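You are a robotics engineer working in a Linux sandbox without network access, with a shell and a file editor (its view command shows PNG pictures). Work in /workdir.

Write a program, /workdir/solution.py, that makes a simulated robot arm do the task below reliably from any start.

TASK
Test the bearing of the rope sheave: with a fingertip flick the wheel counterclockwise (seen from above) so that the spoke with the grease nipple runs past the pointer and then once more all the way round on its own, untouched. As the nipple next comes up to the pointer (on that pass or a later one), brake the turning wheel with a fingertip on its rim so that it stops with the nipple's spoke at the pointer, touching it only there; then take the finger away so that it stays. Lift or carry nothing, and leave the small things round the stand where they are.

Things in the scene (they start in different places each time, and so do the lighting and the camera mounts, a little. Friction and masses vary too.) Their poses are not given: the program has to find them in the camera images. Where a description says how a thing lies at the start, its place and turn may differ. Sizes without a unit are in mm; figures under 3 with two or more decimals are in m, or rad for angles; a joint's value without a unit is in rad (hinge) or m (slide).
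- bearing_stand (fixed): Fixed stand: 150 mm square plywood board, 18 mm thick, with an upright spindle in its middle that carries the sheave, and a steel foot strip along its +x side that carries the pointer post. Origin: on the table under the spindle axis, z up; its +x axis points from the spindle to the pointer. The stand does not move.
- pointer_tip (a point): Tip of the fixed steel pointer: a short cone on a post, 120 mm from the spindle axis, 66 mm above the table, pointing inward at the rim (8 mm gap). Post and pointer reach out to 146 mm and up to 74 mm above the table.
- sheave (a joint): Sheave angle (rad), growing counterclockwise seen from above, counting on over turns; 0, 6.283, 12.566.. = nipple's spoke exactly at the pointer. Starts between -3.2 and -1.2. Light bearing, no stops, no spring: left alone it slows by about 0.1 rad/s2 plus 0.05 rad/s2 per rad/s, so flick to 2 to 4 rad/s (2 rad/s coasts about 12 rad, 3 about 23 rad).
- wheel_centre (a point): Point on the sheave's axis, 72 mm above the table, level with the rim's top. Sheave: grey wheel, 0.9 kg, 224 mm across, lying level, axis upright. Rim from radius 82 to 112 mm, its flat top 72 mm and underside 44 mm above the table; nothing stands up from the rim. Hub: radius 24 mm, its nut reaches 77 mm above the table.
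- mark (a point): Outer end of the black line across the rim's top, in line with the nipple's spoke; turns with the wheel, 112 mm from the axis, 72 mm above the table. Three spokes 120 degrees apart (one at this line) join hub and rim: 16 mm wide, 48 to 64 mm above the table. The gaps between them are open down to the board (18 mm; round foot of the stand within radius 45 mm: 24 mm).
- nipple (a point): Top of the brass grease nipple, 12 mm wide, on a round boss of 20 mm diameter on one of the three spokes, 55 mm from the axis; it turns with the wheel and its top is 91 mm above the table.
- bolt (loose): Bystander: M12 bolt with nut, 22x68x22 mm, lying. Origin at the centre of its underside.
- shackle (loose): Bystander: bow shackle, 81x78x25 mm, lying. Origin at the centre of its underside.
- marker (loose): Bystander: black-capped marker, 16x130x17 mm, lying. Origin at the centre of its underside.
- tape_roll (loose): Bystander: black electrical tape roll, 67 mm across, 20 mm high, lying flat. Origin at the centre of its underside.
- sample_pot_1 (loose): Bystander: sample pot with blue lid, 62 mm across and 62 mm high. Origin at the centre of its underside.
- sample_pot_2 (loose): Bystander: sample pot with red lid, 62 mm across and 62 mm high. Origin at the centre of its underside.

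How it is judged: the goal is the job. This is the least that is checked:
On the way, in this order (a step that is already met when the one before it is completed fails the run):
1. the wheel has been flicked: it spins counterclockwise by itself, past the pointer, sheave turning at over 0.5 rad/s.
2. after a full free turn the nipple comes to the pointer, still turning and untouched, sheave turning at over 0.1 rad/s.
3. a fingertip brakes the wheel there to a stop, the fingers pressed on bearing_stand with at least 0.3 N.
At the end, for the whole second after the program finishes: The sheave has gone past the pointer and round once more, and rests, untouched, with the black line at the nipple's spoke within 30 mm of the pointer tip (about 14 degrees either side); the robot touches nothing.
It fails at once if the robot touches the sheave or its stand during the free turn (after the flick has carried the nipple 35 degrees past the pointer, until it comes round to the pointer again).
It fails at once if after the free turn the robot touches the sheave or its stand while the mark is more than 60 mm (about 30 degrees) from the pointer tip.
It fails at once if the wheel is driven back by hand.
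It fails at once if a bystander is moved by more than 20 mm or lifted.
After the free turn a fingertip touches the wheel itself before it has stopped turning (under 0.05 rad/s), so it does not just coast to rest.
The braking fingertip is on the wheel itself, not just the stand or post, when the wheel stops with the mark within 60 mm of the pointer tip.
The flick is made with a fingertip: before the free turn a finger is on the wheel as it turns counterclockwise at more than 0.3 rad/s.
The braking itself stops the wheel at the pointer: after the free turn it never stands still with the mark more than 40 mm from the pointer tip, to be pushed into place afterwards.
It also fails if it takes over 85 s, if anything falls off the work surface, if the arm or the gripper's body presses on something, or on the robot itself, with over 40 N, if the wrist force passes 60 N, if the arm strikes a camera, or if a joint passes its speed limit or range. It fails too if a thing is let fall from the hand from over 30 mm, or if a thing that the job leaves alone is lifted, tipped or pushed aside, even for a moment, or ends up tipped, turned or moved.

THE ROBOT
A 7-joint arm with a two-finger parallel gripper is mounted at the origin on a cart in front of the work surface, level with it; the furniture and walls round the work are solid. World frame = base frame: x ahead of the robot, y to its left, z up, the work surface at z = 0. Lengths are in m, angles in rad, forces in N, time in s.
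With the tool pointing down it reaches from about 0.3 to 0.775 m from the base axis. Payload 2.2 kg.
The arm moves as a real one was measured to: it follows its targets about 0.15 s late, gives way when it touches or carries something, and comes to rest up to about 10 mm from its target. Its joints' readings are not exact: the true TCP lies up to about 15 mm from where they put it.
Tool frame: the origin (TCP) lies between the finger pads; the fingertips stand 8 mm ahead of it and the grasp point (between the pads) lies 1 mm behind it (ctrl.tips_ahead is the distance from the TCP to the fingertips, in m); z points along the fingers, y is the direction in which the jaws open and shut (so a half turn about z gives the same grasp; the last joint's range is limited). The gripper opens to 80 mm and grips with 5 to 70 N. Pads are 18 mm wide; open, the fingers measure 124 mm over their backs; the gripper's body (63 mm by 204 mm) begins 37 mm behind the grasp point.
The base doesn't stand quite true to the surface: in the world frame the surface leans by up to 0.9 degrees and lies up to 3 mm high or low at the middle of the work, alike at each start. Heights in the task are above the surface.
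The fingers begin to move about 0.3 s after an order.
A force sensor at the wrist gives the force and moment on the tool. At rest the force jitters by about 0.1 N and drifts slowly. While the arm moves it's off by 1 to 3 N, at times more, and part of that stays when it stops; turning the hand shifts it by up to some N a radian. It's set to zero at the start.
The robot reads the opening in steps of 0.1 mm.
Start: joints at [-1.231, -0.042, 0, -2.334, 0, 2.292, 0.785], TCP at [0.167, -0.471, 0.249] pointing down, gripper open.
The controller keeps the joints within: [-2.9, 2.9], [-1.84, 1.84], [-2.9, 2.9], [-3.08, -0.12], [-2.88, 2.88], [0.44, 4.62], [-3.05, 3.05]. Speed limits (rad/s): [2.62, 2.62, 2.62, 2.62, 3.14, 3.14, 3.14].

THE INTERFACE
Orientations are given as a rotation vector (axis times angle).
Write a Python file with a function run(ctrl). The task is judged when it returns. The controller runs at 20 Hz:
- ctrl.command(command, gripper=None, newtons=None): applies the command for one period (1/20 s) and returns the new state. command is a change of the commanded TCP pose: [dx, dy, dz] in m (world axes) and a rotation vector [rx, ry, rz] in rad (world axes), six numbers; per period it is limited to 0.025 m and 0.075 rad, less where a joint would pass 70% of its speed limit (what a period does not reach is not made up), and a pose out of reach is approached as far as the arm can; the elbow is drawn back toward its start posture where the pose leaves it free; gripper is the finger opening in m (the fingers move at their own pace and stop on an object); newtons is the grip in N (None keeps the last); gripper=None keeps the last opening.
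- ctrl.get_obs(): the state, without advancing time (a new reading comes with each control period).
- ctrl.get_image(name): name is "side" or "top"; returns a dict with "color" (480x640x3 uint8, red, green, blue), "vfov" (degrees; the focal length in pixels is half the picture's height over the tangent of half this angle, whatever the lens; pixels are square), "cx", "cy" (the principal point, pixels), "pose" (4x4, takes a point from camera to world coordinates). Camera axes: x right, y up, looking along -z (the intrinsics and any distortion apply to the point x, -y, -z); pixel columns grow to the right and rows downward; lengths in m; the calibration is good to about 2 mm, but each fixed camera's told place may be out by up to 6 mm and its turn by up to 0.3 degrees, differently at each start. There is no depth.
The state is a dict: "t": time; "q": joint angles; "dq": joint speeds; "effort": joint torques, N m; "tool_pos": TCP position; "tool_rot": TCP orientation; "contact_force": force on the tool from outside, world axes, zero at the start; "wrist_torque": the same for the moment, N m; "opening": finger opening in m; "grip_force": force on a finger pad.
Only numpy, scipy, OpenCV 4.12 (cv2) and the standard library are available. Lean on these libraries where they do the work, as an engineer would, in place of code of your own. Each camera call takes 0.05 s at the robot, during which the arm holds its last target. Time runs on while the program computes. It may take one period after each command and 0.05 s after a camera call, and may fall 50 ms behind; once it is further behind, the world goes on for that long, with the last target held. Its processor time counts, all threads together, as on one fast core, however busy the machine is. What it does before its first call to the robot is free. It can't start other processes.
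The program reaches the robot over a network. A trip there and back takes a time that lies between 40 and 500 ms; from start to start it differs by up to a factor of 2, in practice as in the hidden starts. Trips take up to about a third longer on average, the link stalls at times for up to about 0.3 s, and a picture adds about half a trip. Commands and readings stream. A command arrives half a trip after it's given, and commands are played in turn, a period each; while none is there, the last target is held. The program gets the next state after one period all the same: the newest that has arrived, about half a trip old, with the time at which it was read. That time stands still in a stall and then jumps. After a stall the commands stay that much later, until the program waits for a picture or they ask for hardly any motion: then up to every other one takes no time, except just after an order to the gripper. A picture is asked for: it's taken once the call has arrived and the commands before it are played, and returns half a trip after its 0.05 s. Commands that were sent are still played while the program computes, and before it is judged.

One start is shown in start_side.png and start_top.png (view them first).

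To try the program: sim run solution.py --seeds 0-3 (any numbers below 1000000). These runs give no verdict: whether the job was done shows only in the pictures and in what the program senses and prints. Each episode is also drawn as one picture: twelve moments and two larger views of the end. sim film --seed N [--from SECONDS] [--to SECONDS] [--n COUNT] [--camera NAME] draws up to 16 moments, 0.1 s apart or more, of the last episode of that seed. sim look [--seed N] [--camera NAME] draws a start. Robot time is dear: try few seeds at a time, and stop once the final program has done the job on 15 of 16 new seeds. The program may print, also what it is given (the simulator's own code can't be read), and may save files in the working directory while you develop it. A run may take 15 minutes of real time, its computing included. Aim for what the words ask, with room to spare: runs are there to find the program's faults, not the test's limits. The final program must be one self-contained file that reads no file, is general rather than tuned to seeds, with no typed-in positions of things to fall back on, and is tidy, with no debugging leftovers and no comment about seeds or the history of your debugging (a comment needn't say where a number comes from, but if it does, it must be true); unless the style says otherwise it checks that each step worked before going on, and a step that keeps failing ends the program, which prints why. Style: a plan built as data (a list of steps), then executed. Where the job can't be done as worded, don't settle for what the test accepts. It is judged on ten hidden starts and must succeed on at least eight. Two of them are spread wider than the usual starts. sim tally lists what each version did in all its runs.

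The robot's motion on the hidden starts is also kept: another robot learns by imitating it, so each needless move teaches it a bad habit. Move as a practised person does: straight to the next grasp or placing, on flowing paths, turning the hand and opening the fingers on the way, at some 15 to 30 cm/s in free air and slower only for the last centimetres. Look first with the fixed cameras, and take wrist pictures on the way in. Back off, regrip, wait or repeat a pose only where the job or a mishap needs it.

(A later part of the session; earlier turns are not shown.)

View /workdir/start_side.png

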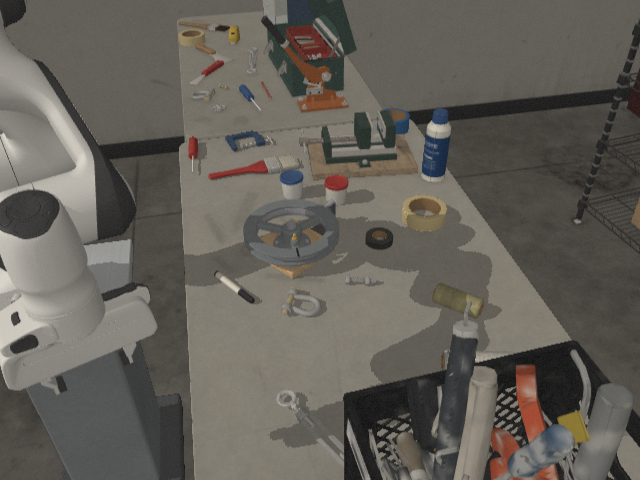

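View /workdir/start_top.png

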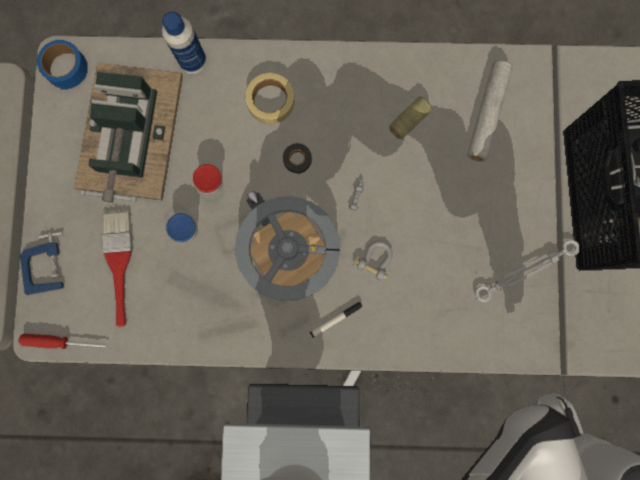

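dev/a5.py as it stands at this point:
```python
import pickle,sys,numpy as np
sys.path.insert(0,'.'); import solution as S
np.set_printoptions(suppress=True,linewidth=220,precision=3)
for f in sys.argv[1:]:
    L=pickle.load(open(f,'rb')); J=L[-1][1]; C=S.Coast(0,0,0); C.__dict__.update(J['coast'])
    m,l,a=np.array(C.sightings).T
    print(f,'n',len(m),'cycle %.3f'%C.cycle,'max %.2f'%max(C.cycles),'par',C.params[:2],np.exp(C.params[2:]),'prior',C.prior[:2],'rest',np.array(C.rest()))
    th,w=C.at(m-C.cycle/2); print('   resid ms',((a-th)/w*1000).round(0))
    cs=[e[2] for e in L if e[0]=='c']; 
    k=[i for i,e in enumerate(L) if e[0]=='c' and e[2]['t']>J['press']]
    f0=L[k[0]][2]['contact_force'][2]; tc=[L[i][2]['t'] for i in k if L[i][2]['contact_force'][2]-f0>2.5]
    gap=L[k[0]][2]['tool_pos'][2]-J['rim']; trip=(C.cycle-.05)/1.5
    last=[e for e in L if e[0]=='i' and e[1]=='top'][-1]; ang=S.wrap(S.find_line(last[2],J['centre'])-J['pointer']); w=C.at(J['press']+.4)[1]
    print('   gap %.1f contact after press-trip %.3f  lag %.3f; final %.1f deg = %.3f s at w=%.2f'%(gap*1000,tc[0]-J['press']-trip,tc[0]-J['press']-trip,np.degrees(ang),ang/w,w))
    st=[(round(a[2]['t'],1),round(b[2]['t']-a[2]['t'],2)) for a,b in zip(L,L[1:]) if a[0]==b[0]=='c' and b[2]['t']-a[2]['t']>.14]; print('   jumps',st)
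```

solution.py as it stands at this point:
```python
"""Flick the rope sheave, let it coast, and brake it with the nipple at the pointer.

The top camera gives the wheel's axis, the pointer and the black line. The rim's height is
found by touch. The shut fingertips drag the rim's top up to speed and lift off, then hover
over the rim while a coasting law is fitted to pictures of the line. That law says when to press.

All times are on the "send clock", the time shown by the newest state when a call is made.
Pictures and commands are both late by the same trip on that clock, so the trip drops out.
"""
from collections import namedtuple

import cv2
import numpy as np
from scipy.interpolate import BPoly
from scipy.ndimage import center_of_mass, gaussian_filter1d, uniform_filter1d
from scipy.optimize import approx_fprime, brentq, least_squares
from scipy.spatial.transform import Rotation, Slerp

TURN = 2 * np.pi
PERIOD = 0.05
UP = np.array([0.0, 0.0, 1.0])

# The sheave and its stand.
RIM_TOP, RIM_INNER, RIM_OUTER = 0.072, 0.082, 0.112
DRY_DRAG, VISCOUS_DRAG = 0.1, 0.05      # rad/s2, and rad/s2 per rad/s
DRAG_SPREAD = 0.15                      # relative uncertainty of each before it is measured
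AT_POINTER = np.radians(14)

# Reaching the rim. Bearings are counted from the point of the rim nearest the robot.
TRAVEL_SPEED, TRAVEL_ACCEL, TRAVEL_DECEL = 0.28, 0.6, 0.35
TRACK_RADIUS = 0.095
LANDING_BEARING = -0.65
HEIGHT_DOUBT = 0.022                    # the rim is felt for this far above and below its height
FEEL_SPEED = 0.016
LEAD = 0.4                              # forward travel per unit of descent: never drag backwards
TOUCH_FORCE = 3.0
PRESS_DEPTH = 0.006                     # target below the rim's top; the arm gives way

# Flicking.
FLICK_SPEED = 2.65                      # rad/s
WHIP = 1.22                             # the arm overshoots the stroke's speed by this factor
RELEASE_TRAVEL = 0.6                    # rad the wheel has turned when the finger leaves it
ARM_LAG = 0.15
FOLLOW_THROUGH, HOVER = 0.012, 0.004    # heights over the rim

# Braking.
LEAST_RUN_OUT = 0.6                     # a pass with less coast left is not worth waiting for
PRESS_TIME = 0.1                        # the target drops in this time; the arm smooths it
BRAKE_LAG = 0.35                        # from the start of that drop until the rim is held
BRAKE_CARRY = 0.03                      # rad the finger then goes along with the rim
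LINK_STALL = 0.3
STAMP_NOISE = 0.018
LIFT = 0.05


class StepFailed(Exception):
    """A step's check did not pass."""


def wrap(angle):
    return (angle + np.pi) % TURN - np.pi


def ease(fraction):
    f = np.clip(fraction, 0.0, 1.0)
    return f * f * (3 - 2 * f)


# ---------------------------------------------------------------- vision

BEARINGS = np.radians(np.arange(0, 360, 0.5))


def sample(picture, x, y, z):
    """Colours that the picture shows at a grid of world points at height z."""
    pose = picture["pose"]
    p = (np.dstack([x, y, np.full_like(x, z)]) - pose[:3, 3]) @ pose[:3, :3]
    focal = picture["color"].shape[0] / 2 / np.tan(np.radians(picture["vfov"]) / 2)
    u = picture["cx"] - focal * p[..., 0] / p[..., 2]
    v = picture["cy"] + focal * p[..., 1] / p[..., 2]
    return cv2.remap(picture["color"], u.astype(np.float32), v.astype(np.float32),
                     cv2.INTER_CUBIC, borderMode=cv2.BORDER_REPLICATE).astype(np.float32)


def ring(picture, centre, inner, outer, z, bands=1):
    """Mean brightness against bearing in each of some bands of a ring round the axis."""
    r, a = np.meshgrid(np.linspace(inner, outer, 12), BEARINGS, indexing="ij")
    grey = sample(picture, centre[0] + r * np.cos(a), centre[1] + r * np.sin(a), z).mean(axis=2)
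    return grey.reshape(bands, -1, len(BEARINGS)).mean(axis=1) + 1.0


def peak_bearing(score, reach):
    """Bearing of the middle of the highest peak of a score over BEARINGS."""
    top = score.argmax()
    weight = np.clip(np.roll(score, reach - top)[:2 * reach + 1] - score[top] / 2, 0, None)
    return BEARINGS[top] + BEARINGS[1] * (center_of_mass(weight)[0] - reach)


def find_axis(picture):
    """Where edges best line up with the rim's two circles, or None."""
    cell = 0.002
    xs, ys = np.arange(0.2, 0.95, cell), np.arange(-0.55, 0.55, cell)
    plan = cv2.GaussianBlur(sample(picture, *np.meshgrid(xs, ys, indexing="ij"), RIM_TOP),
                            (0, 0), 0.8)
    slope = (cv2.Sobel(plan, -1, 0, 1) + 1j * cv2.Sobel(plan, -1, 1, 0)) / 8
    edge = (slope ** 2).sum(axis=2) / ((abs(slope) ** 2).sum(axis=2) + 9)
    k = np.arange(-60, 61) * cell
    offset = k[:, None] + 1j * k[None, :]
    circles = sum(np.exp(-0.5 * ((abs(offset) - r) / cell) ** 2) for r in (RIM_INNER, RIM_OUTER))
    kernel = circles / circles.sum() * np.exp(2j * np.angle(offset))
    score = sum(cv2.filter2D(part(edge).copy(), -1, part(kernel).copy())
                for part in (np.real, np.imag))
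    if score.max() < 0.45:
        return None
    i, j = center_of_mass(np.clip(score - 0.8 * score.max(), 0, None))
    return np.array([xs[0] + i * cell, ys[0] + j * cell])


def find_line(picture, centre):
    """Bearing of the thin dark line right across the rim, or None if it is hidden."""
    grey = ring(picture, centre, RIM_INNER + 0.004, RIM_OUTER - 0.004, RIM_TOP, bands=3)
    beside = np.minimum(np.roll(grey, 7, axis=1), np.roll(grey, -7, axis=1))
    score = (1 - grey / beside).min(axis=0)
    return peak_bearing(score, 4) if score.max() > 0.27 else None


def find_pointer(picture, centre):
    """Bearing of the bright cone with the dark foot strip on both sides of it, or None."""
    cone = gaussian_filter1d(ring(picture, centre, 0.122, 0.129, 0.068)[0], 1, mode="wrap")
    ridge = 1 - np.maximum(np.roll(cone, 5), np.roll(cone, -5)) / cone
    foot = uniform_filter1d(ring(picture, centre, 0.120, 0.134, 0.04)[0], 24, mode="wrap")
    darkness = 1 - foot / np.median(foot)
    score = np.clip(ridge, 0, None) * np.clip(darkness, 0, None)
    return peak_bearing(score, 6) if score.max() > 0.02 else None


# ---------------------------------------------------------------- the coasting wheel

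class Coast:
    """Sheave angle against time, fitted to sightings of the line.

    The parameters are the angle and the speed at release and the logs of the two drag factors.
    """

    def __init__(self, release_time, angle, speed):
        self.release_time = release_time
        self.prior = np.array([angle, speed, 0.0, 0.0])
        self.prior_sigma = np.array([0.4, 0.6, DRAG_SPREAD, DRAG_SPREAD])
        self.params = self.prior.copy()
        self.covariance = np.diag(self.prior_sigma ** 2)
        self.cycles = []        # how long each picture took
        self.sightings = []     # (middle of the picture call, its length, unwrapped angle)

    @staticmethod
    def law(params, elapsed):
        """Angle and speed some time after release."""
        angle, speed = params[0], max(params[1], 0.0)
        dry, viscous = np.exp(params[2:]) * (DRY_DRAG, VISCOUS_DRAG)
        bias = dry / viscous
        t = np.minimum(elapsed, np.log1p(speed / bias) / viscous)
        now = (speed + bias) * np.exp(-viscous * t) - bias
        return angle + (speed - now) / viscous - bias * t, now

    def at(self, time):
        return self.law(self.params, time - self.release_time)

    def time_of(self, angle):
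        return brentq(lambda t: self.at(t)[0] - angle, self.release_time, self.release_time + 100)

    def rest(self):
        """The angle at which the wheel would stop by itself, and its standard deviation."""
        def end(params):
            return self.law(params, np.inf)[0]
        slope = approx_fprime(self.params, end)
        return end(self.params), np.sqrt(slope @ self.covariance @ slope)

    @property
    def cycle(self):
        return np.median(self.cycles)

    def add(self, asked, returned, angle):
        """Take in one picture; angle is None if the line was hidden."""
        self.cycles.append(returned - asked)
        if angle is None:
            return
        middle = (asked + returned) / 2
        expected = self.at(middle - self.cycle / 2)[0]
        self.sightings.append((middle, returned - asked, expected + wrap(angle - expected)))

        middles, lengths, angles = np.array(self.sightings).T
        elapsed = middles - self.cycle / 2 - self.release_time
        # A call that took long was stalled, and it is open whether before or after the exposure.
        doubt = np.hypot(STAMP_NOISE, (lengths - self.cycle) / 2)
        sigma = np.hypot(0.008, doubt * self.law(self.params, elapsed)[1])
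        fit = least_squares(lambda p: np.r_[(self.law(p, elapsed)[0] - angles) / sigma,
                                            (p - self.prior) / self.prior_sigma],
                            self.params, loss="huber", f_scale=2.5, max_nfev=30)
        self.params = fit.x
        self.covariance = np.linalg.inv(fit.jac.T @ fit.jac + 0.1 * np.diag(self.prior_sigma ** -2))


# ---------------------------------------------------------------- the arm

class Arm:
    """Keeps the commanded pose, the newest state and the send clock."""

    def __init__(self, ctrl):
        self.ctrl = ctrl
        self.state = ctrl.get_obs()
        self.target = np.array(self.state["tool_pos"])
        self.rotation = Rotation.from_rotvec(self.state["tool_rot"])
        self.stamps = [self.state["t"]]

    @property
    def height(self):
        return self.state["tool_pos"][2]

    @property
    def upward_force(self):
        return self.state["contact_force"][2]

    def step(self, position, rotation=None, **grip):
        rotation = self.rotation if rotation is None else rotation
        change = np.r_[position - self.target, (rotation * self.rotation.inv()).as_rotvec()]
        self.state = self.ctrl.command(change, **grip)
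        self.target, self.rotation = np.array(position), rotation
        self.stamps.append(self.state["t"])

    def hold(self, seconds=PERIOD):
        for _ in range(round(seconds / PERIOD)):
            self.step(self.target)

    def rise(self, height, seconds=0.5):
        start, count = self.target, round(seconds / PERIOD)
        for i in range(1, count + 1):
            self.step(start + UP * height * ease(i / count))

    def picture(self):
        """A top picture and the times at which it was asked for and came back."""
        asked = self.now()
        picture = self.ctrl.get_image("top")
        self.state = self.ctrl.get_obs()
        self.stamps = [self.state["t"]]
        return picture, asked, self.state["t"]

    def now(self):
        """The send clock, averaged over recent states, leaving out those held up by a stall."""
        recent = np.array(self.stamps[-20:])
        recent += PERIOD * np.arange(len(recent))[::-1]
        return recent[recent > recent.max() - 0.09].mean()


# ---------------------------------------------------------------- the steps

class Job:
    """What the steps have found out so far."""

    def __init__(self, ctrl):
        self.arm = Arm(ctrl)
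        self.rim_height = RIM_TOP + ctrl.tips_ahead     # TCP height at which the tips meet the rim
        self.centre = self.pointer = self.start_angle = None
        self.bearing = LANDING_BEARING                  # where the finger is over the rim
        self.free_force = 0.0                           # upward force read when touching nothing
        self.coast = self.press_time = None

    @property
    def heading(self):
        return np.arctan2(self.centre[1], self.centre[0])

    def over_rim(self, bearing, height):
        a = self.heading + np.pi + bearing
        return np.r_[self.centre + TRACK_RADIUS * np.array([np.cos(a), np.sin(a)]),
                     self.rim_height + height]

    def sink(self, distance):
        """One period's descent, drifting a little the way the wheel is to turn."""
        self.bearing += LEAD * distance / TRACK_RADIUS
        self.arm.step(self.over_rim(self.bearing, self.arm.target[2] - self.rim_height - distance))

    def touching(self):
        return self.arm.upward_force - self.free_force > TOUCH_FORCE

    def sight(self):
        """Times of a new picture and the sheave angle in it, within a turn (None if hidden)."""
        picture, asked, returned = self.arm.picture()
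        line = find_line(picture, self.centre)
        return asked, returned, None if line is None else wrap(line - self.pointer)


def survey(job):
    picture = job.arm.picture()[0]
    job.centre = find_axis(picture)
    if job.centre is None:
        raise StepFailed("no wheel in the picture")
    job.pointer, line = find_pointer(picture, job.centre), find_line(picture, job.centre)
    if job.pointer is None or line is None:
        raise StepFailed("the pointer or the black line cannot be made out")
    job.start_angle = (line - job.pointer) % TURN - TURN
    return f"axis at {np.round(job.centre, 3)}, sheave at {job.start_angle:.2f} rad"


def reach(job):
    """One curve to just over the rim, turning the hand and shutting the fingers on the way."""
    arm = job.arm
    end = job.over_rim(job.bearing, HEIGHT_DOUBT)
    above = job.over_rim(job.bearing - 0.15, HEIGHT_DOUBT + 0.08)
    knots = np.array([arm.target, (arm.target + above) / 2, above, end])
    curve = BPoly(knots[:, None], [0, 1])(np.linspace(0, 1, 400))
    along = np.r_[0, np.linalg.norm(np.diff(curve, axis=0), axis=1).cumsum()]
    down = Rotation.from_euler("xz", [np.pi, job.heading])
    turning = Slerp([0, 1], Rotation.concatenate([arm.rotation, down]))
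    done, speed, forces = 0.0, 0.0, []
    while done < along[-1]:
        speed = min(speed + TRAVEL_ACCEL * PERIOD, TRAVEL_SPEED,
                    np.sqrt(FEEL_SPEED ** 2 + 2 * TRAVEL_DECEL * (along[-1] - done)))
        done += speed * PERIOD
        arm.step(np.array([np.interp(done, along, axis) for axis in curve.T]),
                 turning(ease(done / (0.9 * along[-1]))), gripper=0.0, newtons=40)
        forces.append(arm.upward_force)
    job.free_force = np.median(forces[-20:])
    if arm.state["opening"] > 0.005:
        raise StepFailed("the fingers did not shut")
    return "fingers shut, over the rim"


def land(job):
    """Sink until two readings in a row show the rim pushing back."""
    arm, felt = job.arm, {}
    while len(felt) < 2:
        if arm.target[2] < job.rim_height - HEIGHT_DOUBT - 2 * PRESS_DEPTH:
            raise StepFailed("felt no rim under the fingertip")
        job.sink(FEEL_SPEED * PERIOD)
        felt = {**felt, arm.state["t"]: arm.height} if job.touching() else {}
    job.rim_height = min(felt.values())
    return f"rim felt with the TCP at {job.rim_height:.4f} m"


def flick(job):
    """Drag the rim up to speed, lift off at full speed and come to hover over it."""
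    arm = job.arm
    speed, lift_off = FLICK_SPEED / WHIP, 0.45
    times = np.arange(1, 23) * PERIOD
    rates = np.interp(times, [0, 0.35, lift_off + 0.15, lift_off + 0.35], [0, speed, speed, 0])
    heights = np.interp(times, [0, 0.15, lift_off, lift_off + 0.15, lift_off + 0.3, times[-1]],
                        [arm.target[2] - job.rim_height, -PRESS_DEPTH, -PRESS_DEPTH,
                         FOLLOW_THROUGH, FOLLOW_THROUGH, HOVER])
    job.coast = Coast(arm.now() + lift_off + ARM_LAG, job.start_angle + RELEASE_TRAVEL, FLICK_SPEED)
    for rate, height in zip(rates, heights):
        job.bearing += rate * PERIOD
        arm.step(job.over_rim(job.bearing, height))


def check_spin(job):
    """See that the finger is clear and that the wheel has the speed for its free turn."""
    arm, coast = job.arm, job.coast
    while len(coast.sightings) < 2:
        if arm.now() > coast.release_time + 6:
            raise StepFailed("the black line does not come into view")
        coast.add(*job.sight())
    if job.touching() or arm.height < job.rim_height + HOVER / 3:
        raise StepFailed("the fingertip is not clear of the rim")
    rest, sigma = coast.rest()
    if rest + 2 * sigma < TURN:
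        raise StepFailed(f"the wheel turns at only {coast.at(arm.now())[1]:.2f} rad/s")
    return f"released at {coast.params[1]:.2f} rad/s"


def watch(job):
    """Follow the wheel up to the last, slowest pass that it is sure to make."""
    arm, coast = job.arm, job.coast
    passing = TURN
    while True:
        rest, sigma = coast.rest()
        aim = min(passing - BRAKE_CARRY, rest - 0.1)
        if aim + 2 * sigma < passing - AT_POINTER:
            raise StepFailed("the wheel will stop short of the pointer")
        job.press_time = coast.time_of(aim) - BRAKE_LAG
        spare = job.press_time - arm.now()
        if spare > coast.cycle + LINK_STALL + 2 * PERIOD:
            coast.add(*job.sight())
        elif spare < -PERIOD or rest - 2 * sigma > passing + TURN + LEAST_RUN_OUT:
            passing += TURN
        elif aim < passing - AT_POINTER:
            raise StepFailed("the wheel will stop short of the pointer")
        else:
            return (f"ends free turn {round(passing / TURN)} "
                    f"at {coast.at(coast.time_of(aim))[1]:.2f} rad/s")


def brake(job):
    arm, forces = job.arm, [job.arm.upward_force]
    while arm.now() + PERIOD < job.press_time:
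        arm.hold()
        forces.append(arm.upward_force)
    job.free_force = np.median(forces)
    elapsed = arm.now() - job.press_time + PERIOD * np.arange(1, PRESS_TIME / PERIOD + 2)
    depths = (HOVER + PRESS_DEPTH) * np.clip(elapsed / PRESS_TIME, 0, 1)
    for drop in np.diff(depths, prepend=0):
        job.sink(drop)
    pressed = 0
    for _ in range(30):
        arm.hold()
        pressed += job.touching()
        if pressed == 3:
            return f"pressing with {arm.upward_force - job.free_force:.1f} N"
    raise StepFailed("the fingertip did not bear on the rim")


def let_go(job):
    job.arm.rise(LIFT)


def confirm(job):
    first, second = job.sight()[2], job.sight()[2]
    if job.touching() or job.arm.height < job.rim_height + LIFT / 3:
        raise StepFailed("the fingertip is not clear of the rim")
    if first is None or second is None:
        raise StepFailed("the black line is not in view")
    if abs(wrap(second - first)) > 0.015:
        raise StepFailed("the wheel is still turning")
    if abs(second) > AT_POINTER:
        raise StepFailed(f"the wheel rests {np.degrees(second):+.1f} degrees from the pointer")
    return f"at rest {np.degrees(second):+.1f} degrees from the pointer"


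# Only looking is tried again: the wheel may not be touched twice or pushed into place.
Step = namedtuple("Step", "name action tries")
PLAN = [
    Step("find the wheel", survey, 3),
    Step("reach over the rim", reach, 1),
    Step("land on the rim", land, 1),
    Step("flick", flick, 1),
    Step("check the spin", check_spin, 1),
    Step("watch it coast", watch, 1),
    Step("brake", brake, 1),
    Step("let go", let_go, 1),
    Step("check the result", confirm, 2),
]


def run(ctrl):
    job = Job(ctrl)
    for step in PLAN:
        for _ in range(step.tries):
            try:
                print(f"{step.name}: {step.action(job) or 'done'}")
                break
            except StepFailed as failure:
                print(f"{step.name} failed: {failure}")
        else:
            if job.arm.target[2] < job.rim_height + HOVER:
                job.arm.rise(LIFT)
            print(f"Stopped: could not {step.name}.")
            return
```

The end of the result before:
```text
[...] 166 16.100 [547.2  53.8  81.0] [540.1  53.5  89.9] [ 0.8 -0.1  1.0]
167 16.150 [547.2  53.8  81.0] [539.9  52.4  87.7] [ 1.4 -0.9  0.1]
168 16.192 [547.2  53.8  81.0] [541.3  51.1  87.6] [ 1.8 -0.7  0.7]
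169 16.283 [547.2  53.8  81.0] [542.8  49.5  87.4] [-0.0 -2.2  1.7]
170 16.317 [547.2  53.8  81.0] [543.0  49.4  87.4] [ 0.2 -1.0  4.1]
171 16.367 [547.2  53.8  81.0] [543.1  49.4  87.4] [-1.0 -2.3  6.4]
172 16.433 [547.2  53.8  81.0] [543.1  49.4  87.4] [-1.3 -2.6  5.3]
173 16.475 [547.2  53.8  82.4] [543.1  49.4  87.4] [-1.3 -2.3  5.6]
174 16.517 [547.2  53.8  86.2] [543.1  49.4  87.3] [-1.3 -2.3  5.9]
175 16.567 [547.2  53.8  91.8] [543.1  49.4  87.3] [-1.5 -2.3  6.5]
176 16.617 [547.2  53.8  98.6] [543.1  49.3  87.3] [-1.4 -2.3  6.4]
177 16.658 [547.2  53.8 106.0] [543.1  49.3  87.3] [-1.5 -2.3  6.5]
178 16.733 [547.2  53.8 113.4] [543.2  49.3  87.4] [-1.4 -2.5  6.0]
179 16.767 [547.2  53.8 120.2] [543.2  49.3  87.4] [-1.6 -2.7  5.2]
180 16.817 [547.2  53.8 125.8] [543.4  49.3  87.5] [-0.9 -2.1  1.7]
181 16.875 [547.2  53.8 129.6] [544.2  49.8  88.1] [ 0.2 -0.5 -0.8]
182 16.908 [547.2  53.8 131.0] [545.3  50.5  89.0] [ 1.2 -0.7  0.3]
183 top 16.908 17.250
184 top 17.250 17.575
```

```bash
cd /workdir; python3 - <<'E'
import pickle,sys,numpy as np,cv2,glob
sys.path.insert(0,'.'); import solution as S
np.set_printoptions(suppress=True,linewidth=220,precision=3)
out=[]
for f in sorted(glob.glob('dev/logs/*')):
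    L=pickle.load(open(f,'rb')); I=[e for e in L if e[0]=='i' and e[1]=='top']; c=S.find_axis(I[0][2]); n=0
    for e in I:
        g=S.ring(e[2], c, .086,.108,.072, bands=4); g=S.uniform_filter1d(g,3,axis=1,mode='wrap');l,r=np.roll(g,8,1),np.roll(g,-8,1)
        s=(1-g/np.minimum(l,r)).min(0)*(np.ptp(np.r_[l,r],axis=0)<.45*np.r_[l,r].mean(0)); i=s.argmax(); s2=np.roll(s,-i).copy(); s2[:12]=0;s2[-12:]=0
        if (s2.max()>.05 or .05<s[i]<.15):
            print(f,e[3]['t'],i/2,s[i],(s2.argmax()+i)%720/2,s2.max()); n+=1
            if n<3:
                k=np.arange(150,-150,-.7)*.001; X,Y=np.meshgrid(k,k,indexing='ij'); out.append(S.sample(e[2],c[0]+X,c[1]+Y,.072)[...,::-1].astype('uint8'))
cv2.imwrite('dev/m.png',np.hstack(out[:4]))
L=pickle.load(open('dev/logs/007_5451.pkl','rb')); J=L[-1][1]; C=S.Coast(0,0,0); C.__dict__.update(J['coast']); print(np.array(C.sightings),J['press'],C.at(J['press']+.35),3*S.TURN,J['pointer'])
E
```

View /workdir/dev/m.png

```text
dev/logs/001_4431.pkl 5.7167 259.5 0.45651543 164.0 0.058030427
dev/logs/004_0291.pkl 21.0667 266.0 0.078101695 347.5 0.006155789
dev/logs/005_6699.pkl 13.0083 318.0 0.49595845 199.0 0.25564414
dev/logs/005_6699.pkl 13.3833 318.0 0.49467927 199.0 0.26685137
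dev/logs/007_5451.pkl 16.9083 327.0 0.3928246 198.0 0.11837232
dev/logs/007_5451.pkl 17.25 327.0 0.40682095 196.5 0.10755527
[[ 6.32   0.343 -0.9  ]
 [ 6.637  0.292 -0.02 ]
 [ 6.958  0.35   0.904]
 [ 7.287  0.308  1.691]
 [ 7.592  0.3    2.486]
 [ 8.8    0.3    5.564]
 [ 9.1    0.3    6.257]
 [ 9.4    0.3    6.989]
 [ 9.708  0.317  7.682]
 [10.025  0.317  8.339]
 [10.333  0.3    9.003]
 [11.646  0.342 11.693]
 [11.971  0.308 12.292]
 [12.283  0.317 12.913]
 [12.592  0.3   13.43 ]
 [12.917  0.35  13.987]
 [13.258  0.333 14.557]
 [13.621  0.392 15.056]] 15.698199886660861 (np.float64(18.819555921539244), np.float64(1.2394058400971963)) 18.84955592153876 5.792567069242111
```

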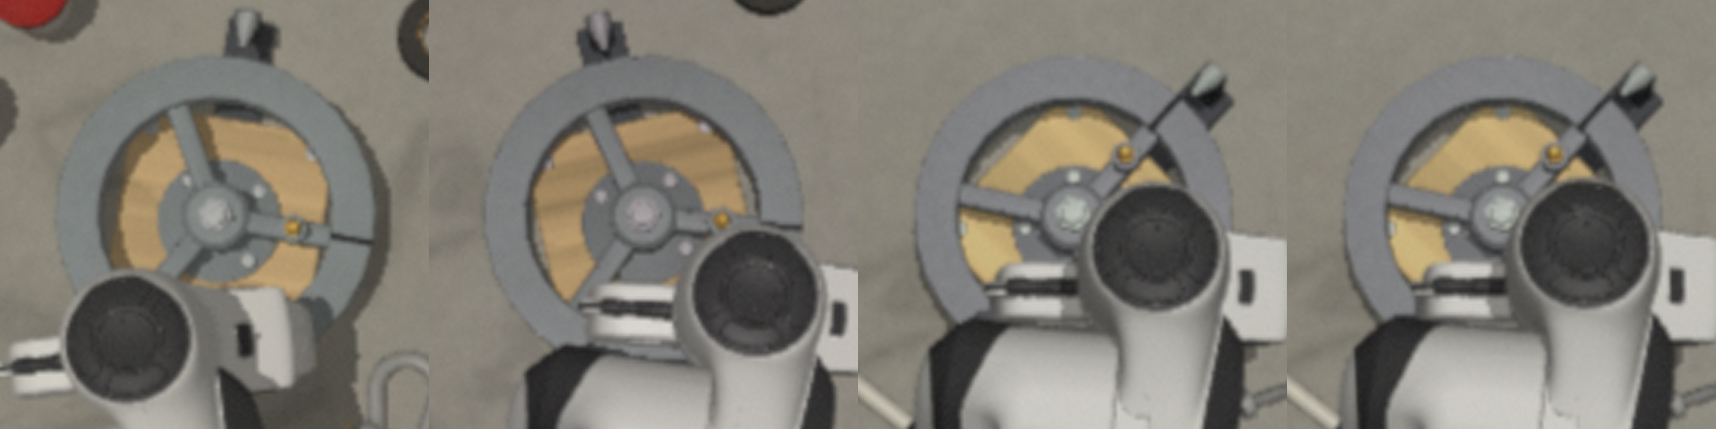

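```bash
cd /workdir; python3 - <<'E'
s=open('solution.py').read()
def rep(a,b):
    global s
    assert s.count(a)==1,a
    s=s.replace(a,b)
a=s.index('def ring('); b=s.index('def peak_bearing')
s=s[:a]+'''def ring(picture, centre, inner, outer, z, bands=1):
    """Mean colour against bearing in each of some bands of a ring round the axis."""
    r, a = np.meshgrid(np.linspace(inner, outer, 12), BEARINGS, indexing="ij")
    colour = sample(picture, centre[0] + r * np.cos(a), centre[1] + r * np.sin(a), z)
    return colour.reshape(bands, -1, len(BEARINGS), 3).mean(axis=1) + 1.0


def flanks(profile, samples):
    """The profile's values that many samples to either side of each bearing."""
    return np.array([np.roll(profile, shift, axis=-1) for shift in (samples, -samples)])


'''+s[b:]
a=s.index('def find_line('); b=s.index('# ---------------------------------------------------------------- the coasting')
s=s[:a]+'''def find_line(picture, centre, in_view=True):
    """Bearing of the dark line, sharp or blurred, right across an evenly lit rim, or None."""
    grey = ring(picture, centre, RIM_INNER + 0.004, RIM_OUTER - 0.004, RIM_TOP, 4).mean(axis=2)
    grey = uniform_filter1d(grey, 3, mode="wrap")
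    beside = flanks(grey, 8)
    even = np.ptp(beside, axis=(0, 1)) < 0.6 * beside.mean(axis=(0, 1))
    score = (1 - grey / beside.min(axis=0)).min(axis=0) * even * in_view
    return peak_bearing(score, 6) if score.max() > 0.11 else None


def find_spoke(picture, centre, in_view):
    """Bearing of any one grey spoke with plywood showing on both sides of it, or None."""
    red, _, blue = ring(picture, centre, 0.054, 0.066, SPOKE_HEIGHT)[0].T
    warmth = (red - blue) / (red + blue)
    spoke = uniform_filter1d(warmth, 32, mode="wrap")
    beside = flanks(uniform_filter1d(warmth, 8, mode="wrap"), 28).min(axis=0)
    score = (beside - spoke) * in_view
    return peak_bearing(score, 16) if score.max() > 0.12 else None


def find_pointer(picture, centre):
    """Bearing of the bright cone with the dark post and foot strip beside it, or None."""
    cone = ring(picture, centre, 0.122, 0.129, 0.068)[0].mean(axis=1)
    cone = gaussian_filter1d(cone, 1, mode="wrap")
    foot = ring(picture, centre, 0.120, 0.134, 0.04)[0].mean(axis=1)
    foot = uniform_filter1d(foot, 24, mode="wrap")
    ridge = 1 - flanks(cone, 5).max(axis=0) / cone
    darkness = 1 - foot / np.median(foot)
    score = np.clip(ridge, 0, None) * np.clip(darkness, 0, None)
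    return peak_bearing(score, 6) if score.max() > 0.02 else None


'''+s[b:]
rep("DRY_DRAG, VISCOUS_DRAG = ","SPOKE_HEIGHT = 0.056\nDRY_DRAG, VISCOUS_DRAG = ")
open('solution.py','w').write(s)
E
cat > dev/a8.py <<'E'
import pickle,sys,numpy as np,cv2,glob
sys.path.insert(0,'.'); import solution as S
np.set_printoptions(suppress=True,linewidth=250,precision=1)
for f in sys.argv[1:]:
    L=pickle.load(open(f,'rb')); I=[e for e in L if e[0]=='i' and e[1]=='top']; c=S.find_axis(I[0][2]); h=np.arctan2(c[1],c[0])
    v=abs(S.wrap(S.BEARINGS-h-0.2))<2.1; d=[];st=''
    for e in I[1:]:
        l=S.find_line(e[2],c,v); p=S.find_spoke(e[2],c,v); st+='.sLB'[(p is not None)+2*(l is not None)]
        if l is not None and p is not None: d.append(np.degrees(S.wrap(3*(p-l))/3))
    print(f,st); print('   ',np.array(d))
E
python3 dev/a8.py dev/logs/*
```

```text
dev/logs/000_4994.pkl BBBsBBBBBBsssBBB
    [ 0.9  0.1  0.8  0.8  0.8  0.4 -0.3  0.4  0.8  0.8  0.8  0.8]
dev/logs/001_4431.pkl BBssBBBBssBBBLLL
    [-0.3 -0.1 -0.1  0.6  2.  -0.2 -0.5 -0.1  0.6]
dev/logs/002_2798.pkl BBLLBBBssssBB
    [-1.6 -0.6  0.9 -0.3 -0.  -0.7 -0.7]
dev/logs/003_7182.pkl BBBsssBBBBBBsssBBBLBBBssssBBBBBBBBBBssssssBBBB
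    [-0.5  1.7  1.6 -0.6 -0.8 -2.1  1.4  1.4  1.2 -0.8 -1.  -0.5  1.3  1.6  1.1  0.1 -0.8 -1.  -0.9 -2.2  0.9  1.4  1.6  1.3  0.8 -0.2 -0.8 -1.  -1. ]
dev/logs/004_0291.pkl BLBsssBBLBBsssBBBBBBssssBBBLBBBssssBBBBBLBBBBBsssssssssBBBBBLL
    [-0.1  0.7  0.2 -0.4  0.4  1.   0.4 -0.  -1.1  0.5  0.8  1.   0.2 -0.1 -0.4  0.6  0.9  0.9  0.3  0.3 -0.  -0.3 -0.4  0.5  0.6  0.9  0.8  1.   0.2  0.2 -0.   0.  -0.4]
dev/logs/005_6699.pkl BBBBssBBLBBssBB
    [-0.1  0.1  2.9  0.5  0.2 -0.2  0.8  0.3 -0.2 -0.1]
dev/logs/006_9614.pkl BBsssBBBBBBssssBBBB
    [ 1.5  1.6 -0.3 -1.1 -0.7  1.   1.6  1.5 -0.3 -0.9  1.3  1.3]
dev/logs/007_5451.pkl BBLBBsssBBBLBBsssBBBLLBBssssBB
    [ 0.1 -0.5  1.1  1.3  0.1 -0.4 -2.   1.2  1.2  0.1 -0.7 -0.5  1.2  1.4 -0.4 -0.5]
dev/logs/008_6618.pkl BLBBsssBBLBBssss
    [-0.4  2.2  1.7 -0.6 -0.6  1.7  1.7]
```

```bash
cd /workdir; python3 - <<'E'
s=open('solution.py').read()
def rep(a,b):
    global s
    assert s.count(a)==1,a
    s=s.replace(a,b)
a=s.index('    def add(self'); b=s.index('        fit = least_squares')
s=s[:a]+'''    def add(self, sighting):
        """Take in one picture. The spokes look alike, so they count once the line has been seen."""
        length = sighting.returned - sighting.asked
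        middle = sighting.asked + length / 2
        self.cycles.append(length)
        expected = self.at(middle - self.cycle / 2)[0]
        if sighting.line is not None:
            miss, noise = wrap(sighting.line - expected), LINE_NOISE
        elif sighting.spoke is not None and len(self.readings) >= 2:
            miss, noise = wrap(3 * (sighting.spoke - expected)) / 3, SPOKE_NOISE
        else:
            return
        self.readings.append((middle, length, expected + miss, noise))

        middles, lengths, angles, noises = np.array(self.readings).T
        elapsed = middles - self.cycle / 2 - self.release_time
        # A call that took long was stalled, and it is open whether before or after the exposure.
        doubt = np.hypot(STAMP_NOISE, (lengths - self.cycle) / 2)
        sigma = np.hypot(noises, doubt * self.law(self.params, elapsed)[1])
'''+s[b:]
rep("self.sightings = []     # (middle of the picture call, its length, unwrapped angle)","self.readings = []      # (middle of the picture call, its length, unwrapped angle, noise)")
rep("len(coast.sightings) < 2","len(coast.readings) < 3")
s=s.replace("coast.add(*job.sight())","coast.add(job.sight())")
a=s.index('    def sight(self'); b=s.index('def survey')
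s=s[:a]+'''    def sight(self):
        """A new picture of the part of the wheel that the arm leaves in view."""
        picture, asked, returned = self.arm.picture()
        in_view = abs(wrap(BEARINGS - self.heading - np.pi - self.bearing / 3)) > HIDDEN_SECTOR
        found = [find(picture, self.centre, in_view) for find in (find_line, find_spoke)]
        return Sighting(asked, returned, *(b if b is None else wrap(b - self.pointer) for b in found))


'''+s[b:]
rep("job.sight()[2], job.sight()[2]","job.sight().line, job.sight().line")
rep('''class Coast:
    """Sheave angle against time, fitted to sightings of the line.''','''# Times of a picture, and the angles of the line and of a spoke from the pointer (None if hidden).
Sighting = namedtuple("Sighting", "asked returned line spoke")


class Coast:
    """Sheave angle against time, fitted to sightings.''')
rep("STAMP_NOISE = 0.018\n","")
rep("# Braking.\n","""# Watching.
HIDDEN_SECTOR = 1.05                    # rad of rim to either side of the arm that is ignored
LINE_NOISE, SPOKE_NOISE = 0.008, 0.025  # rad
STAMP_NOISE = 0.018                     # s
LINK_STALL = 0.3
LEAST_RUN_OUT = 0.6                     # a pass with fewer rad of coast left is not waited for

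# Braking.
""")
rep("LEAST_RUN_OUT = 0.6                     # a pass with less coast left is not worth waiting for\n","")
rep("LINK_STALL = 0.3\nLIFT","LIFT")
rep("LEAD = 0.4                              # forward travel per unit of descent: never drag backwards\n","LANDING_LEAD, BRAKING_LEAD = 0.9, 0.4   # forward travel per unit of descent, not to drag back\n")
rep("def sink(self, distance):","def sink(self, distance, lead):")
rep("+= LEAD * distance","+= lead * distance")
rep("job.sink(FEEL_SPEED * PERIOD)","job.sink(FEEL_SPEED * PERIOD, LANDING_LEAD)")
rep("job.sink(drop)","job.sink(drop, BRAKING_LEAD)")
rep("LANDING_BEARING = -0.65","LANDING_BEARING = -0.75")
rep("job.bearing - 0.15, HEIGHT","job.bearing - 0.2, HEIGHT")
rep("BRAKE_LAG = 0.35 ","BRAKE_LAG = 0.37 ")
rep("WHIP = 1.22 ","WHIP = 1.27 ")
rep("fitted to pictures of the line. That law says when to press.","fitted to the pictures. That law says when to press.")
open('solution.py','w').write(s)
s=open('dev/a5.py').read().replace("m,l,a=np.array(C.sightings).T","m,l,a,_=np.array(C.readings).T"); open('dev/a5.py','w').write(s)
E
cat solution.py dev/wrap.py > dev/try.py; sim run dev/try.py --seeds 15,28,2,46; python3 dev/a5.py $(ls dev/logs/* | tail -4)
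```

```text
seed 15: ran (15.49 s, 0.05 s of it while the program computed)
  peaks (forces smoothed over 0.04 s; joint_speed as a share of its limit): {'wrist_N': 16.08, 'joint_speed': 0.24}
  printed:
    find the wheel: axis at [0.627 0.079], sheave at -2.06 rad
    reach over the rim: fingers shut, over the rim
    land on the rim: rim felt with the TCP at 0.0870 m
    flick: done
    check the spin: released at 2.47 rad/s
    watch it coast: ends free turn 2 at 1.51 rad/s
    brake: pressing with 5.3 N
    let go: done
    check the result: at rest -1.6 degrees from the pointer
    log /workdir/dev/logs/012_6618.pkl
seed 28: ran (17.11 s, 0.06 s of it while the program computed)
  peaks (forces smoothed over 0.04 s; joint_speed as a share of its limit): {'wrist_N': 18.27, 'joint_speed': 0.29}
  printed:
    find the wheel: axis at [0.505 0.171], sheave at -3.11 rad
    reach over the rim: fingers shut, over the rim
    land on the rim: rim felt with the TCP at 0.0864 m
    flick: done
    check the spin: released at 2.57 rad/s
    watch it coast: ends free turn 2 at 1.12 rad/s
    brake: pressing with 7.8 N
    let go: done
    check the result: at rest -4.0 degrees from the pointer
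    log /workdir/dev/logs/009_1609.pkl
seed 2: ran (16.7 s)
  peaks (forces smoothed over 0.04 s; joint_speed as a share of its limit): {'wrist_N': 14.67, 'joint_speed': 0.2}
  printed:
    find the wheel: axis at [ 0.594 -0.204], sheave at -1.99 rad
    reach over the rim: fingers shut, over the rim
    land on the rim: rim felt with the TCP at 0.0877 m
    flick: done
    check the spin: released at 1.44 rad/s
    watch it coast: ends free turn 1 at 0.35 rad/s
    brake: pressing with 4.6 N
    let go: done
    check the result: at rest -0.4 degrees from the pointer
    log /workdir/dev/logs/011_2798.pkl
seed 46: ran (18.97 s, 0.05 s of it while the program computed)
  peaks (forces smoothed over 0.04 s; joint_speed as a share of its limit): {'wrist_N': 15.35, 'joint_speed': 0.21}
  printed:
    find the wheel: axis at [ 0.584 -0.13 ], sheave at -1.32 rad
    reach over the rim: fingers shut, over the rim
    land on the rim: rim felt with the TCP at 0.0873 m
    flick: done
    check the spin: released at 2.61 rad/s
    watch it coast: ends free turn 3 at 1.01 rad/s
    brake: pressing with 5.7 N
    let go: done
    check the result: at rest -4.4 degrees from the pointer
    log /workdir/dev/logs/010_4471.pkl
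seed 2 drawn, picture: /workdir/pics/film_15_2.png
seed 15 drawn, picture: /workdir/pics/film_15_15.png
seed 28 drawn, picture: /workdir/pics/film_15_28.png
seed 46 drawn, picture: /workdir/pics/film_15_46.png
4 run
dev/logs/009_1609.pkl n 20 cycle 0.342 max 0.41 par [-2.546  2.573] [0.904 0.923] prior [-2.511  2.65 ] rest [17.6    0.445]
   resid ms [ -3.  -7.  -7.  10. -13.  19.  26.  24. -14. -12. -10.  -6.  -2. -18.  11.   5.  12.   6.  -2.   4.]
   gap 5.5 contact after press-trip 0.434  lag 0.434; final -4.0 deg = -0.063 s at w=1.11
   jumps []
dev/logs/010_4471.pkl n 26 cycle 0.358 max 0.58 par [-0.697  2.718] [0.82  0.839] prior [-0.72  2.65] rest [23.475  0.355]
   resid ms [ 22. -14. -17.  88.  10.  -3. -23.  -8. -13.  22.  -1. -13.  17.   2.  13.  14. -12. -22.  19. -21.  10. -10. -10. -12.   8.  10.]
   gap 5.0 contact after press-trip 0.440  lag 0.440; final -4.4 deg = -0.076 s at w=1.00
   jumps []
dev/logs/011_2798.pkl n 21 cycle 0.350 max 0.48 par [-1.452  1.469] [0.852 0.942] prior [-1.39  2.65] rest [6.907 0.089]
   resid ms [ 66.   4.  -6.   4. -27.  -9.  15.  31.   2.   7.  -3.   4. -34. -18.   1.   6.  -5. -24. -18. -38.  16.]
   gap 5.1 contact after press-trip 0.392  lag 0.392; final -0.4 deg = -0.021 s at w=0.35
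   jumps [(4.7, 0.18)]
dev/logs/012_6618.pkl n 15 cycle 0.333 max 0.47 par [-1.644  2.667] [0.839 0.821] prior [-1.457  2.65 ] rest [21.753  1.162]
   resid ms [ 60.  84. -17. -16. -22. -13. -22.  31. -14.  15.   7.   6.  -5.   3.  -5.]
   gap 5.3 contact after press-trip 0.305  lag 0.305; final -1.6 deg = -0.018 s at w=1.50
   jumps [(3.4, 0.15)]
```

```bash
cd /workdir; cat > dev/a9.py <<'E'
import pickle,sys,numpy as np,glob
np.set_printoptions(suppress=True,linewidth=250,precision=2)
T=0;seen=set()
for f in sorted(glob.glob('dev/logs/*')):
    if f[-8:] in seen: continue
    seen.add(f[-8:])
    L=[e for e in pickle.load(open(f,'rb')) if e[0]!='j']; cy=np.array([e[4]['t']-e[3]['t'] for e in L if e[0]=='i']); ts=np.array([e[3]['t'] for e in L if e[0]=='i']); m=np.median(cy)
    st=[(round(a[2]['t'],1),round(b[2]['t']-a[2]['t']-.05,2)) for a,b in zip(L,L[1:]) if a[0]==b[0]=='c' and b[2]['t']-a[2]['t']>.14]
    T+=ts[-1]; print(f,'%.2f'%m,st,np.c_[ts,cy-m][cy-m>.1].round(2).tolist())
print(T)
E
python3 dev/a9.py
python3 - <<'E'
import pickle,sys,numpy as np,glob
np.set_printoptions(suppress=True,linewidth=250,precision=2)
for f in sorted(glob.glob('/workdir/dev/logs/*'))[9:]:
    L=pickle.load(open(f,'rb')); J=L[-1][1]; C=J['coast']; t0=C['release_time']-.6+(np.median(C['cycles'])-.05)/1.5
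    print(f,C['params'][1]); R=[]
    for e in L:
        if e[0]=='c' and t0+.2<e[2]['t']<t0+1.1:
            o=e[2]; d=o['tool_pos'][:2]-J['centre']; R.append([o['t']-t0,np.arctan2(-d[1],-d[0]),np.linalg.norm(d)*1e3,(o['tool_pos'][2]-J['rim'])*1e3,o['contact_force'][2],o['dq'][0]])
    R=np.array(R); R=R[np.r_[True,np.diff(R[:,0])>0]]; print(np.c_[R,np.gradient(R[:,1],R[:,0])].T)
E
```

```text
dev/logs/000_4994.pkl 0.38 [] []
dev/logs/001_4431.pkl 0.44 [] []
dev/logs/002_2798.pkl 0.34 [(4.7, 0.14)] [[5.38, 0.12], [8.19, 0.12]]
dev/logs/003_7182.pkl 0.29 [(4.0, 0.15)] [[5.88, 0.17]]
dev/logs/004_0291.pkl 0.28 [] [[14.76, 0.18]]
dev/logs/005_6699.pkl 0.38 [(2.7, 0.13)] [[6.08, 0.15]]
dev/logs/006_9614.pkl 0.32 [] []
dev/logs/007_5451.pkl 0.32 [] []
dev/logs/008_6618.pkl 0.33 [(3.4, 0.13)] [[6.57, 0.13], [9.05, 0.12]]
dev/logs/009_1609.pkl 0.34 [] []
dev/logs/010_4471.pkl 0.36 [] [[6.59, 0.22]]
179.94170000000003
/workdir/dev/logs/009_1609.pkl 2.5726326631641507
[[ 0.22  0.26  0.31  0.35  0.4   0.41  0.46  0.56  0.61  0.66  0.71  0.76  0.81  0.86  0.91]
 [-0.21 -0.2  -0.17 -0.15 -0.1  -0.07  0.    0.2   0.32  0.45  0.58  0.7   0.81  0.89  0.93]
 [96.28 96.28 96.26 96.27 96.32 96.35 96.53 97.46 98.19 98.61 99.   98.89 98.73 98.75 98.63]
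 [-0.09 -0.08 -0.06 -0.06 -0.04 -0.03 -0.01  0.08  0.25  0.61  1.89  4.4   7.44 10.12 11.9 ]
 [15.44 14.98 16.53 15.91 15.07 15.35 15.67 12.63  5.89 -0.99 -1.42 -0.27  0.84  1.22  1.29]
 [ 0.05  0.03  0.    0.    0.   -0.   -0.06 -0.22 -0.29 -0.34 -0.34 -0.31 -0.23 -0.14 -0.04]
 [ 0.27  0.38  0.67  0.88  1.22  1.33  1.68  2.28  2.47  2.54  2.5   2.3   1.87  1.26  0.92]]
/workdir/dev/logs/010_4471.pkl 2.7176161565213346
[[ 0.25  0.34  0.39  0.46  0.48  0.53  0.57  0.62  0.69  0.75  0.81  0.86  0.91]
 [-0.75 -0.69 -0.63 -0.53 -0.48 -0.37 -0.27 -0.14  0.03  0.16  0.27  0.34  0.38]
 [96.   95.39 94.9  94.06 93.73 93.15 92.85 92.91 94.84 96.55 97.44 97.8  97.71]
 [-0.11 -0.09 -0.09 -0.04 -0.01  0.03  0.11  0.33  0.92  2.97  6.    8.44 10.12]
 [12.23 12.44 12.57 13.03 12.05 10.42  8.3   1.86 -0.58  0.76  0.47  2.09  0.71]
 [ 0.   -0.   -0.01 -0.09 -0.13 -0.21 -0.26 -0.31 -0.33 -0.3  -0.22 -0.14 -0.06]
 [ 0.67  0.96  1.3   1.8   1.99  2.31  2.5   2.56  2.4   2.11  1.65  1.09  0.79]]
/workdir/dev/logs/011_2798.pkl 1.468765608912259
[[ 0.21  0.26  0.45  0.5   0.55  0.6   0.65  0.67  0.72  0.78  0.86  0.9 ]
 [-0.88 -0.87 -0.67 -0.58 -0.45 -0.36 -0.28 -0.26 -0.2  -0.12  0.05  0.13]
 [96.31 96.23 95.62 95.41 95.44 95.7  95.92 95.98 96.23 96.64 96.14 96.32]
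 [-0.15 -0.1  -0.07 -0.01  0.06  0.08  0.14  0.18  0.39  1.16  5.09  7.59]
 [13.12 12.92 12.67 12.08  9.97  9.27 10.03  8.19  0.97 -0.66 -1.37 -0.77]
 [ 0.02  0.   -0.07 -0.15 -0.22 -0.2  -0.17 -0.16 -0.17 -0.2  -0.23 -0.22]
 [ 0.36  0.51  1.72  2.02  2.02  1.66  1.27  1.22  1.35  1.68  1.99  2.01]]
/workdir/dev/logs/012_6618.pkl 2.6674503813273143
[[ 0.21  0.27  0.32  0.38  0.43  0.47  0.52  0.58  0.62  0.67  0.73  0.77  0.82  0.87  0.92]
 [-0.41 -0.4  -0.38 -0.35 -0.3  -0.24 -0.16 -0.05  0.05  0.17  0.32  0.42  0.54  0.63  0.7 ]
 [96.27 96.2  96.08 95.89 95.67 95.48 95.3  95.24 95.45 96.01 97.16 98.33 99.11 99.54 99.76]
 [-0.13 -0.1  -0.05 -0.04 -0.04 -0.03 -0.    0.05  0.09  0.32  0.74  1.86  4.46  7.62 10.41]
 [14.42 13.3  11.13 12.05 13.17 12.68 13.09  9.98 10.13  1.74 -1.46 -0.08 -1.26  0.84  1.6 ]
 [ 0.05  0.03  0.   -0.    0.   -0.02 -0.08 -0.17 -0.23 -0.28 -0.31 -0.31 -0.28 -0.22 -0.14]
 [ 0.18  0.27  0.49  0.83  1.15  1.43  1.78  2.17  2.38  2.51  2.5   2.38  2.11  1.66  1.39]]
```

```bash
cd /workdir; cat > dev/a10.py <<'E'
import pickle,sys,numpy as np,glob
from scipy.optimize import least_squares
np.set_printoptions(suppress=True,linewidth=250,precision=2)
dt=.005; T=np.arange(0,1.6,dt)
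def resp(p,tc,c):
    u=np.interp(T-p[0],tc,c); x=v=0; X=[];V=[]
    du=np.gradient(u,dt)
    for a,b in zip(u,du):
        e=a-x-p[3]*np.tanh(v/.05)
        v+=dt*(p[1]**2*e-2*p[2]*p[1]*v); x+=dt*v; X.append(x);V.append(v)
    return np.array(X),np.array(V)
D=[]
for f in [g for g in sorted(glob.glob('dev/logs/*'))[3:] if '2798' not in g and '008_' not in g]:
    L=pickle.load(open(f,'rb')); J=L[-1][1]; C=J['coast']; trip=(np.median(C['cycles'])-.05)/1.5
    p=L[0][3]['tool_pos'].copy(); cs=[];R=[]
    k=[i for i,e in enumerate(L) if e[0]=='i'][1]
    for i,e in enumerate(L[:k]):
        if e[0]=='c':
            p=p+e[1][:3]; b=lambda q:np.arctan2(J['centre'][1]-q[1],J['centre'][0]-q[0])
            if i>=k-23: cs.append(b(p)); R.append([e[2]['t']-(C['release_time']-.6+trip),b(e[2]['tool_pos']),e[2]['contact_force'][2]])
    R=np.array(R); cs=np.array(cs); R=R[R[:,0]>0]; D.append((cs-cs[0],R[:,0],R[:,1]-R[0,1],C['params'][1]))
tc=np.arange(23)*.05
r=least_squares(lambda p:np.concatenate([np.interp(t+p[4+i],T,resp(p,tc,c)[0])-y for i,(c,t,y,w) in enumerate(D)]+[p[4:]]),np.r_[.03,10,.6,.02,np.zeros(len(D))])
p=r.x; print(p,r.fun.std())
for c,t,y,w in D: print(w,np.interp([.55,.6,.65,.7],T,resp(p,tc,c)[1]))
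def ev(name,rates,lift):
    c=np.r_[0,np.cumsum(rates)*.05]; t=np.arange(len(c))*.05; LAG=.17
    X,V=resp(p,t,c); nom=np.interp(lift+LAG,T,V); print(name,'nominal %.2f travel %.2f total %.2f sens'%(nom,np.interp(lift+LAG,T,X),c[-1]),np.interp(lift+LAG+np.array([-.03,.03]),T,V))
    for d in (.12,.2,.3):
        o=[]
        for k in range(round(lift/.05)-5,round(lift/.05)+3):
            k=max(k,0)
            t2=np.r_[t[:k+1],t[k:]+d]; c2=np.r_[c[:k+1],c[k:]]
            o.append(np.interp(lift+LAG+(d if k*.05<lift+.01 else 0),T,resp(p,t2,c2)[1]))
        print('    ',d,np.array(o))
t=np.arange(1,23)*.05
ev('now',np.interp(t,[0,.35,.6,.8],[0,2.09,2.09,0]),.45)
ev('ramp',np.interp(t,[0,.5,.6,.8],[0,2.7,2.7,0]),.45)
ev('steep',np.interp(t,[0,.35,.4,.6],[0,3.2,3.2,0]),.3)
ev('steeper',np.interp(t,[0,.25,.3,.5],[0,3.8,3.8,0]),.2)
ev('steeper',np.interp(t,[0,.2,.25,.45],[0,3.6,3.6,0]),.15)
E
python3 dev/a10.py
```

```text
[ 0.09  8.4   0.39  0.05 -0.1   0.03 -0.06  0.03  0.02  0.03  0.05  0.  ] 0.014841166691243248
3.1091484200501944 [2.66 2.91 3.04 3.05]
3.4047792436878312 [2.76 3.02 3.15 3.16]
2.889734990040797 [2.26 2.49 2.6  2.62]
2.643666458176602 [2.26 2.49 2.6  2.62]
2.972728621526379 [2.26 2.49 2.6  2.62]
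2.5726326631641507 [2.17 2.39 2.5  2.51]
2.7176161565213346 [2.17 2.39 2.5  2.51]
2.6674503813273143 [2.17 2.39 2.5  2.51]
now nominal 2.45 travel 0.50 total 1.10 sens [2.36 2.5 ]
     0.12 [2.3  2.1  1.83 1.53 1.32 1.26 2.37 2.45]
     0.2 [2.29 2.03 1.64 1.16 0.73 0.46 2.37 2.45]
     0.3 [2.33 2.08 1.64 1.04 0.48 0.11 2.37 2.45]
ramp nominal 2.57 travel 0.46 total 1.21 sens [2.38 2.74]
     0.12 [2.44 2.27 2.02 1.75 1.53 1.46 2.47 2.57]
     0.2 [2.43 2.2  1.85 1.42 0.97 0.66 2.47 2.57]
     0.3 [2.47 2.24 1.85 1.31 0.7  0.2  2.47 2.57]
steep nominal 2.56 travel 0.30 total 1.04 sens [2.19 2.89]
     0.12 [2.55 2.51 2.31 2.05 1.81 1.74 2.44 2.56]
     0.2 [2.55 2.5  2.22 1.79 1.32 0.97 2.44 2.56]
     0.3 [2.54 2.49 2.19 1.66 0.99 0.33 2.44 2.56]
steeper nominal 2.35 travel 0.20 total 1.04 sens [1.83 2.85]
     0.12 [2.35 2.35 2.33 2.16 1.93 1.84 2.2  2.35]
     0.2 [2.35 2.35 2.32 2.06 1.59 1.2  2.2  2.35]
     0.3 [2.35 2.35 2.3  1.99 1.32 0.59 2.2  2.35]
steeper nominal 1.79 travel 0.12 total 0.90 sens [1.29 2.3 ]
     0.12 [1.79 1.79 1.79 1.76 1.6  1.53 1.65 1.79]
     0.2 [1.79 1.79 1.79 1.75 1.44 1.09 1.65 1.79]
     0.3 [1.79 1.79 1.79 1.73 1.3  0.64 1.65 1.79]
```

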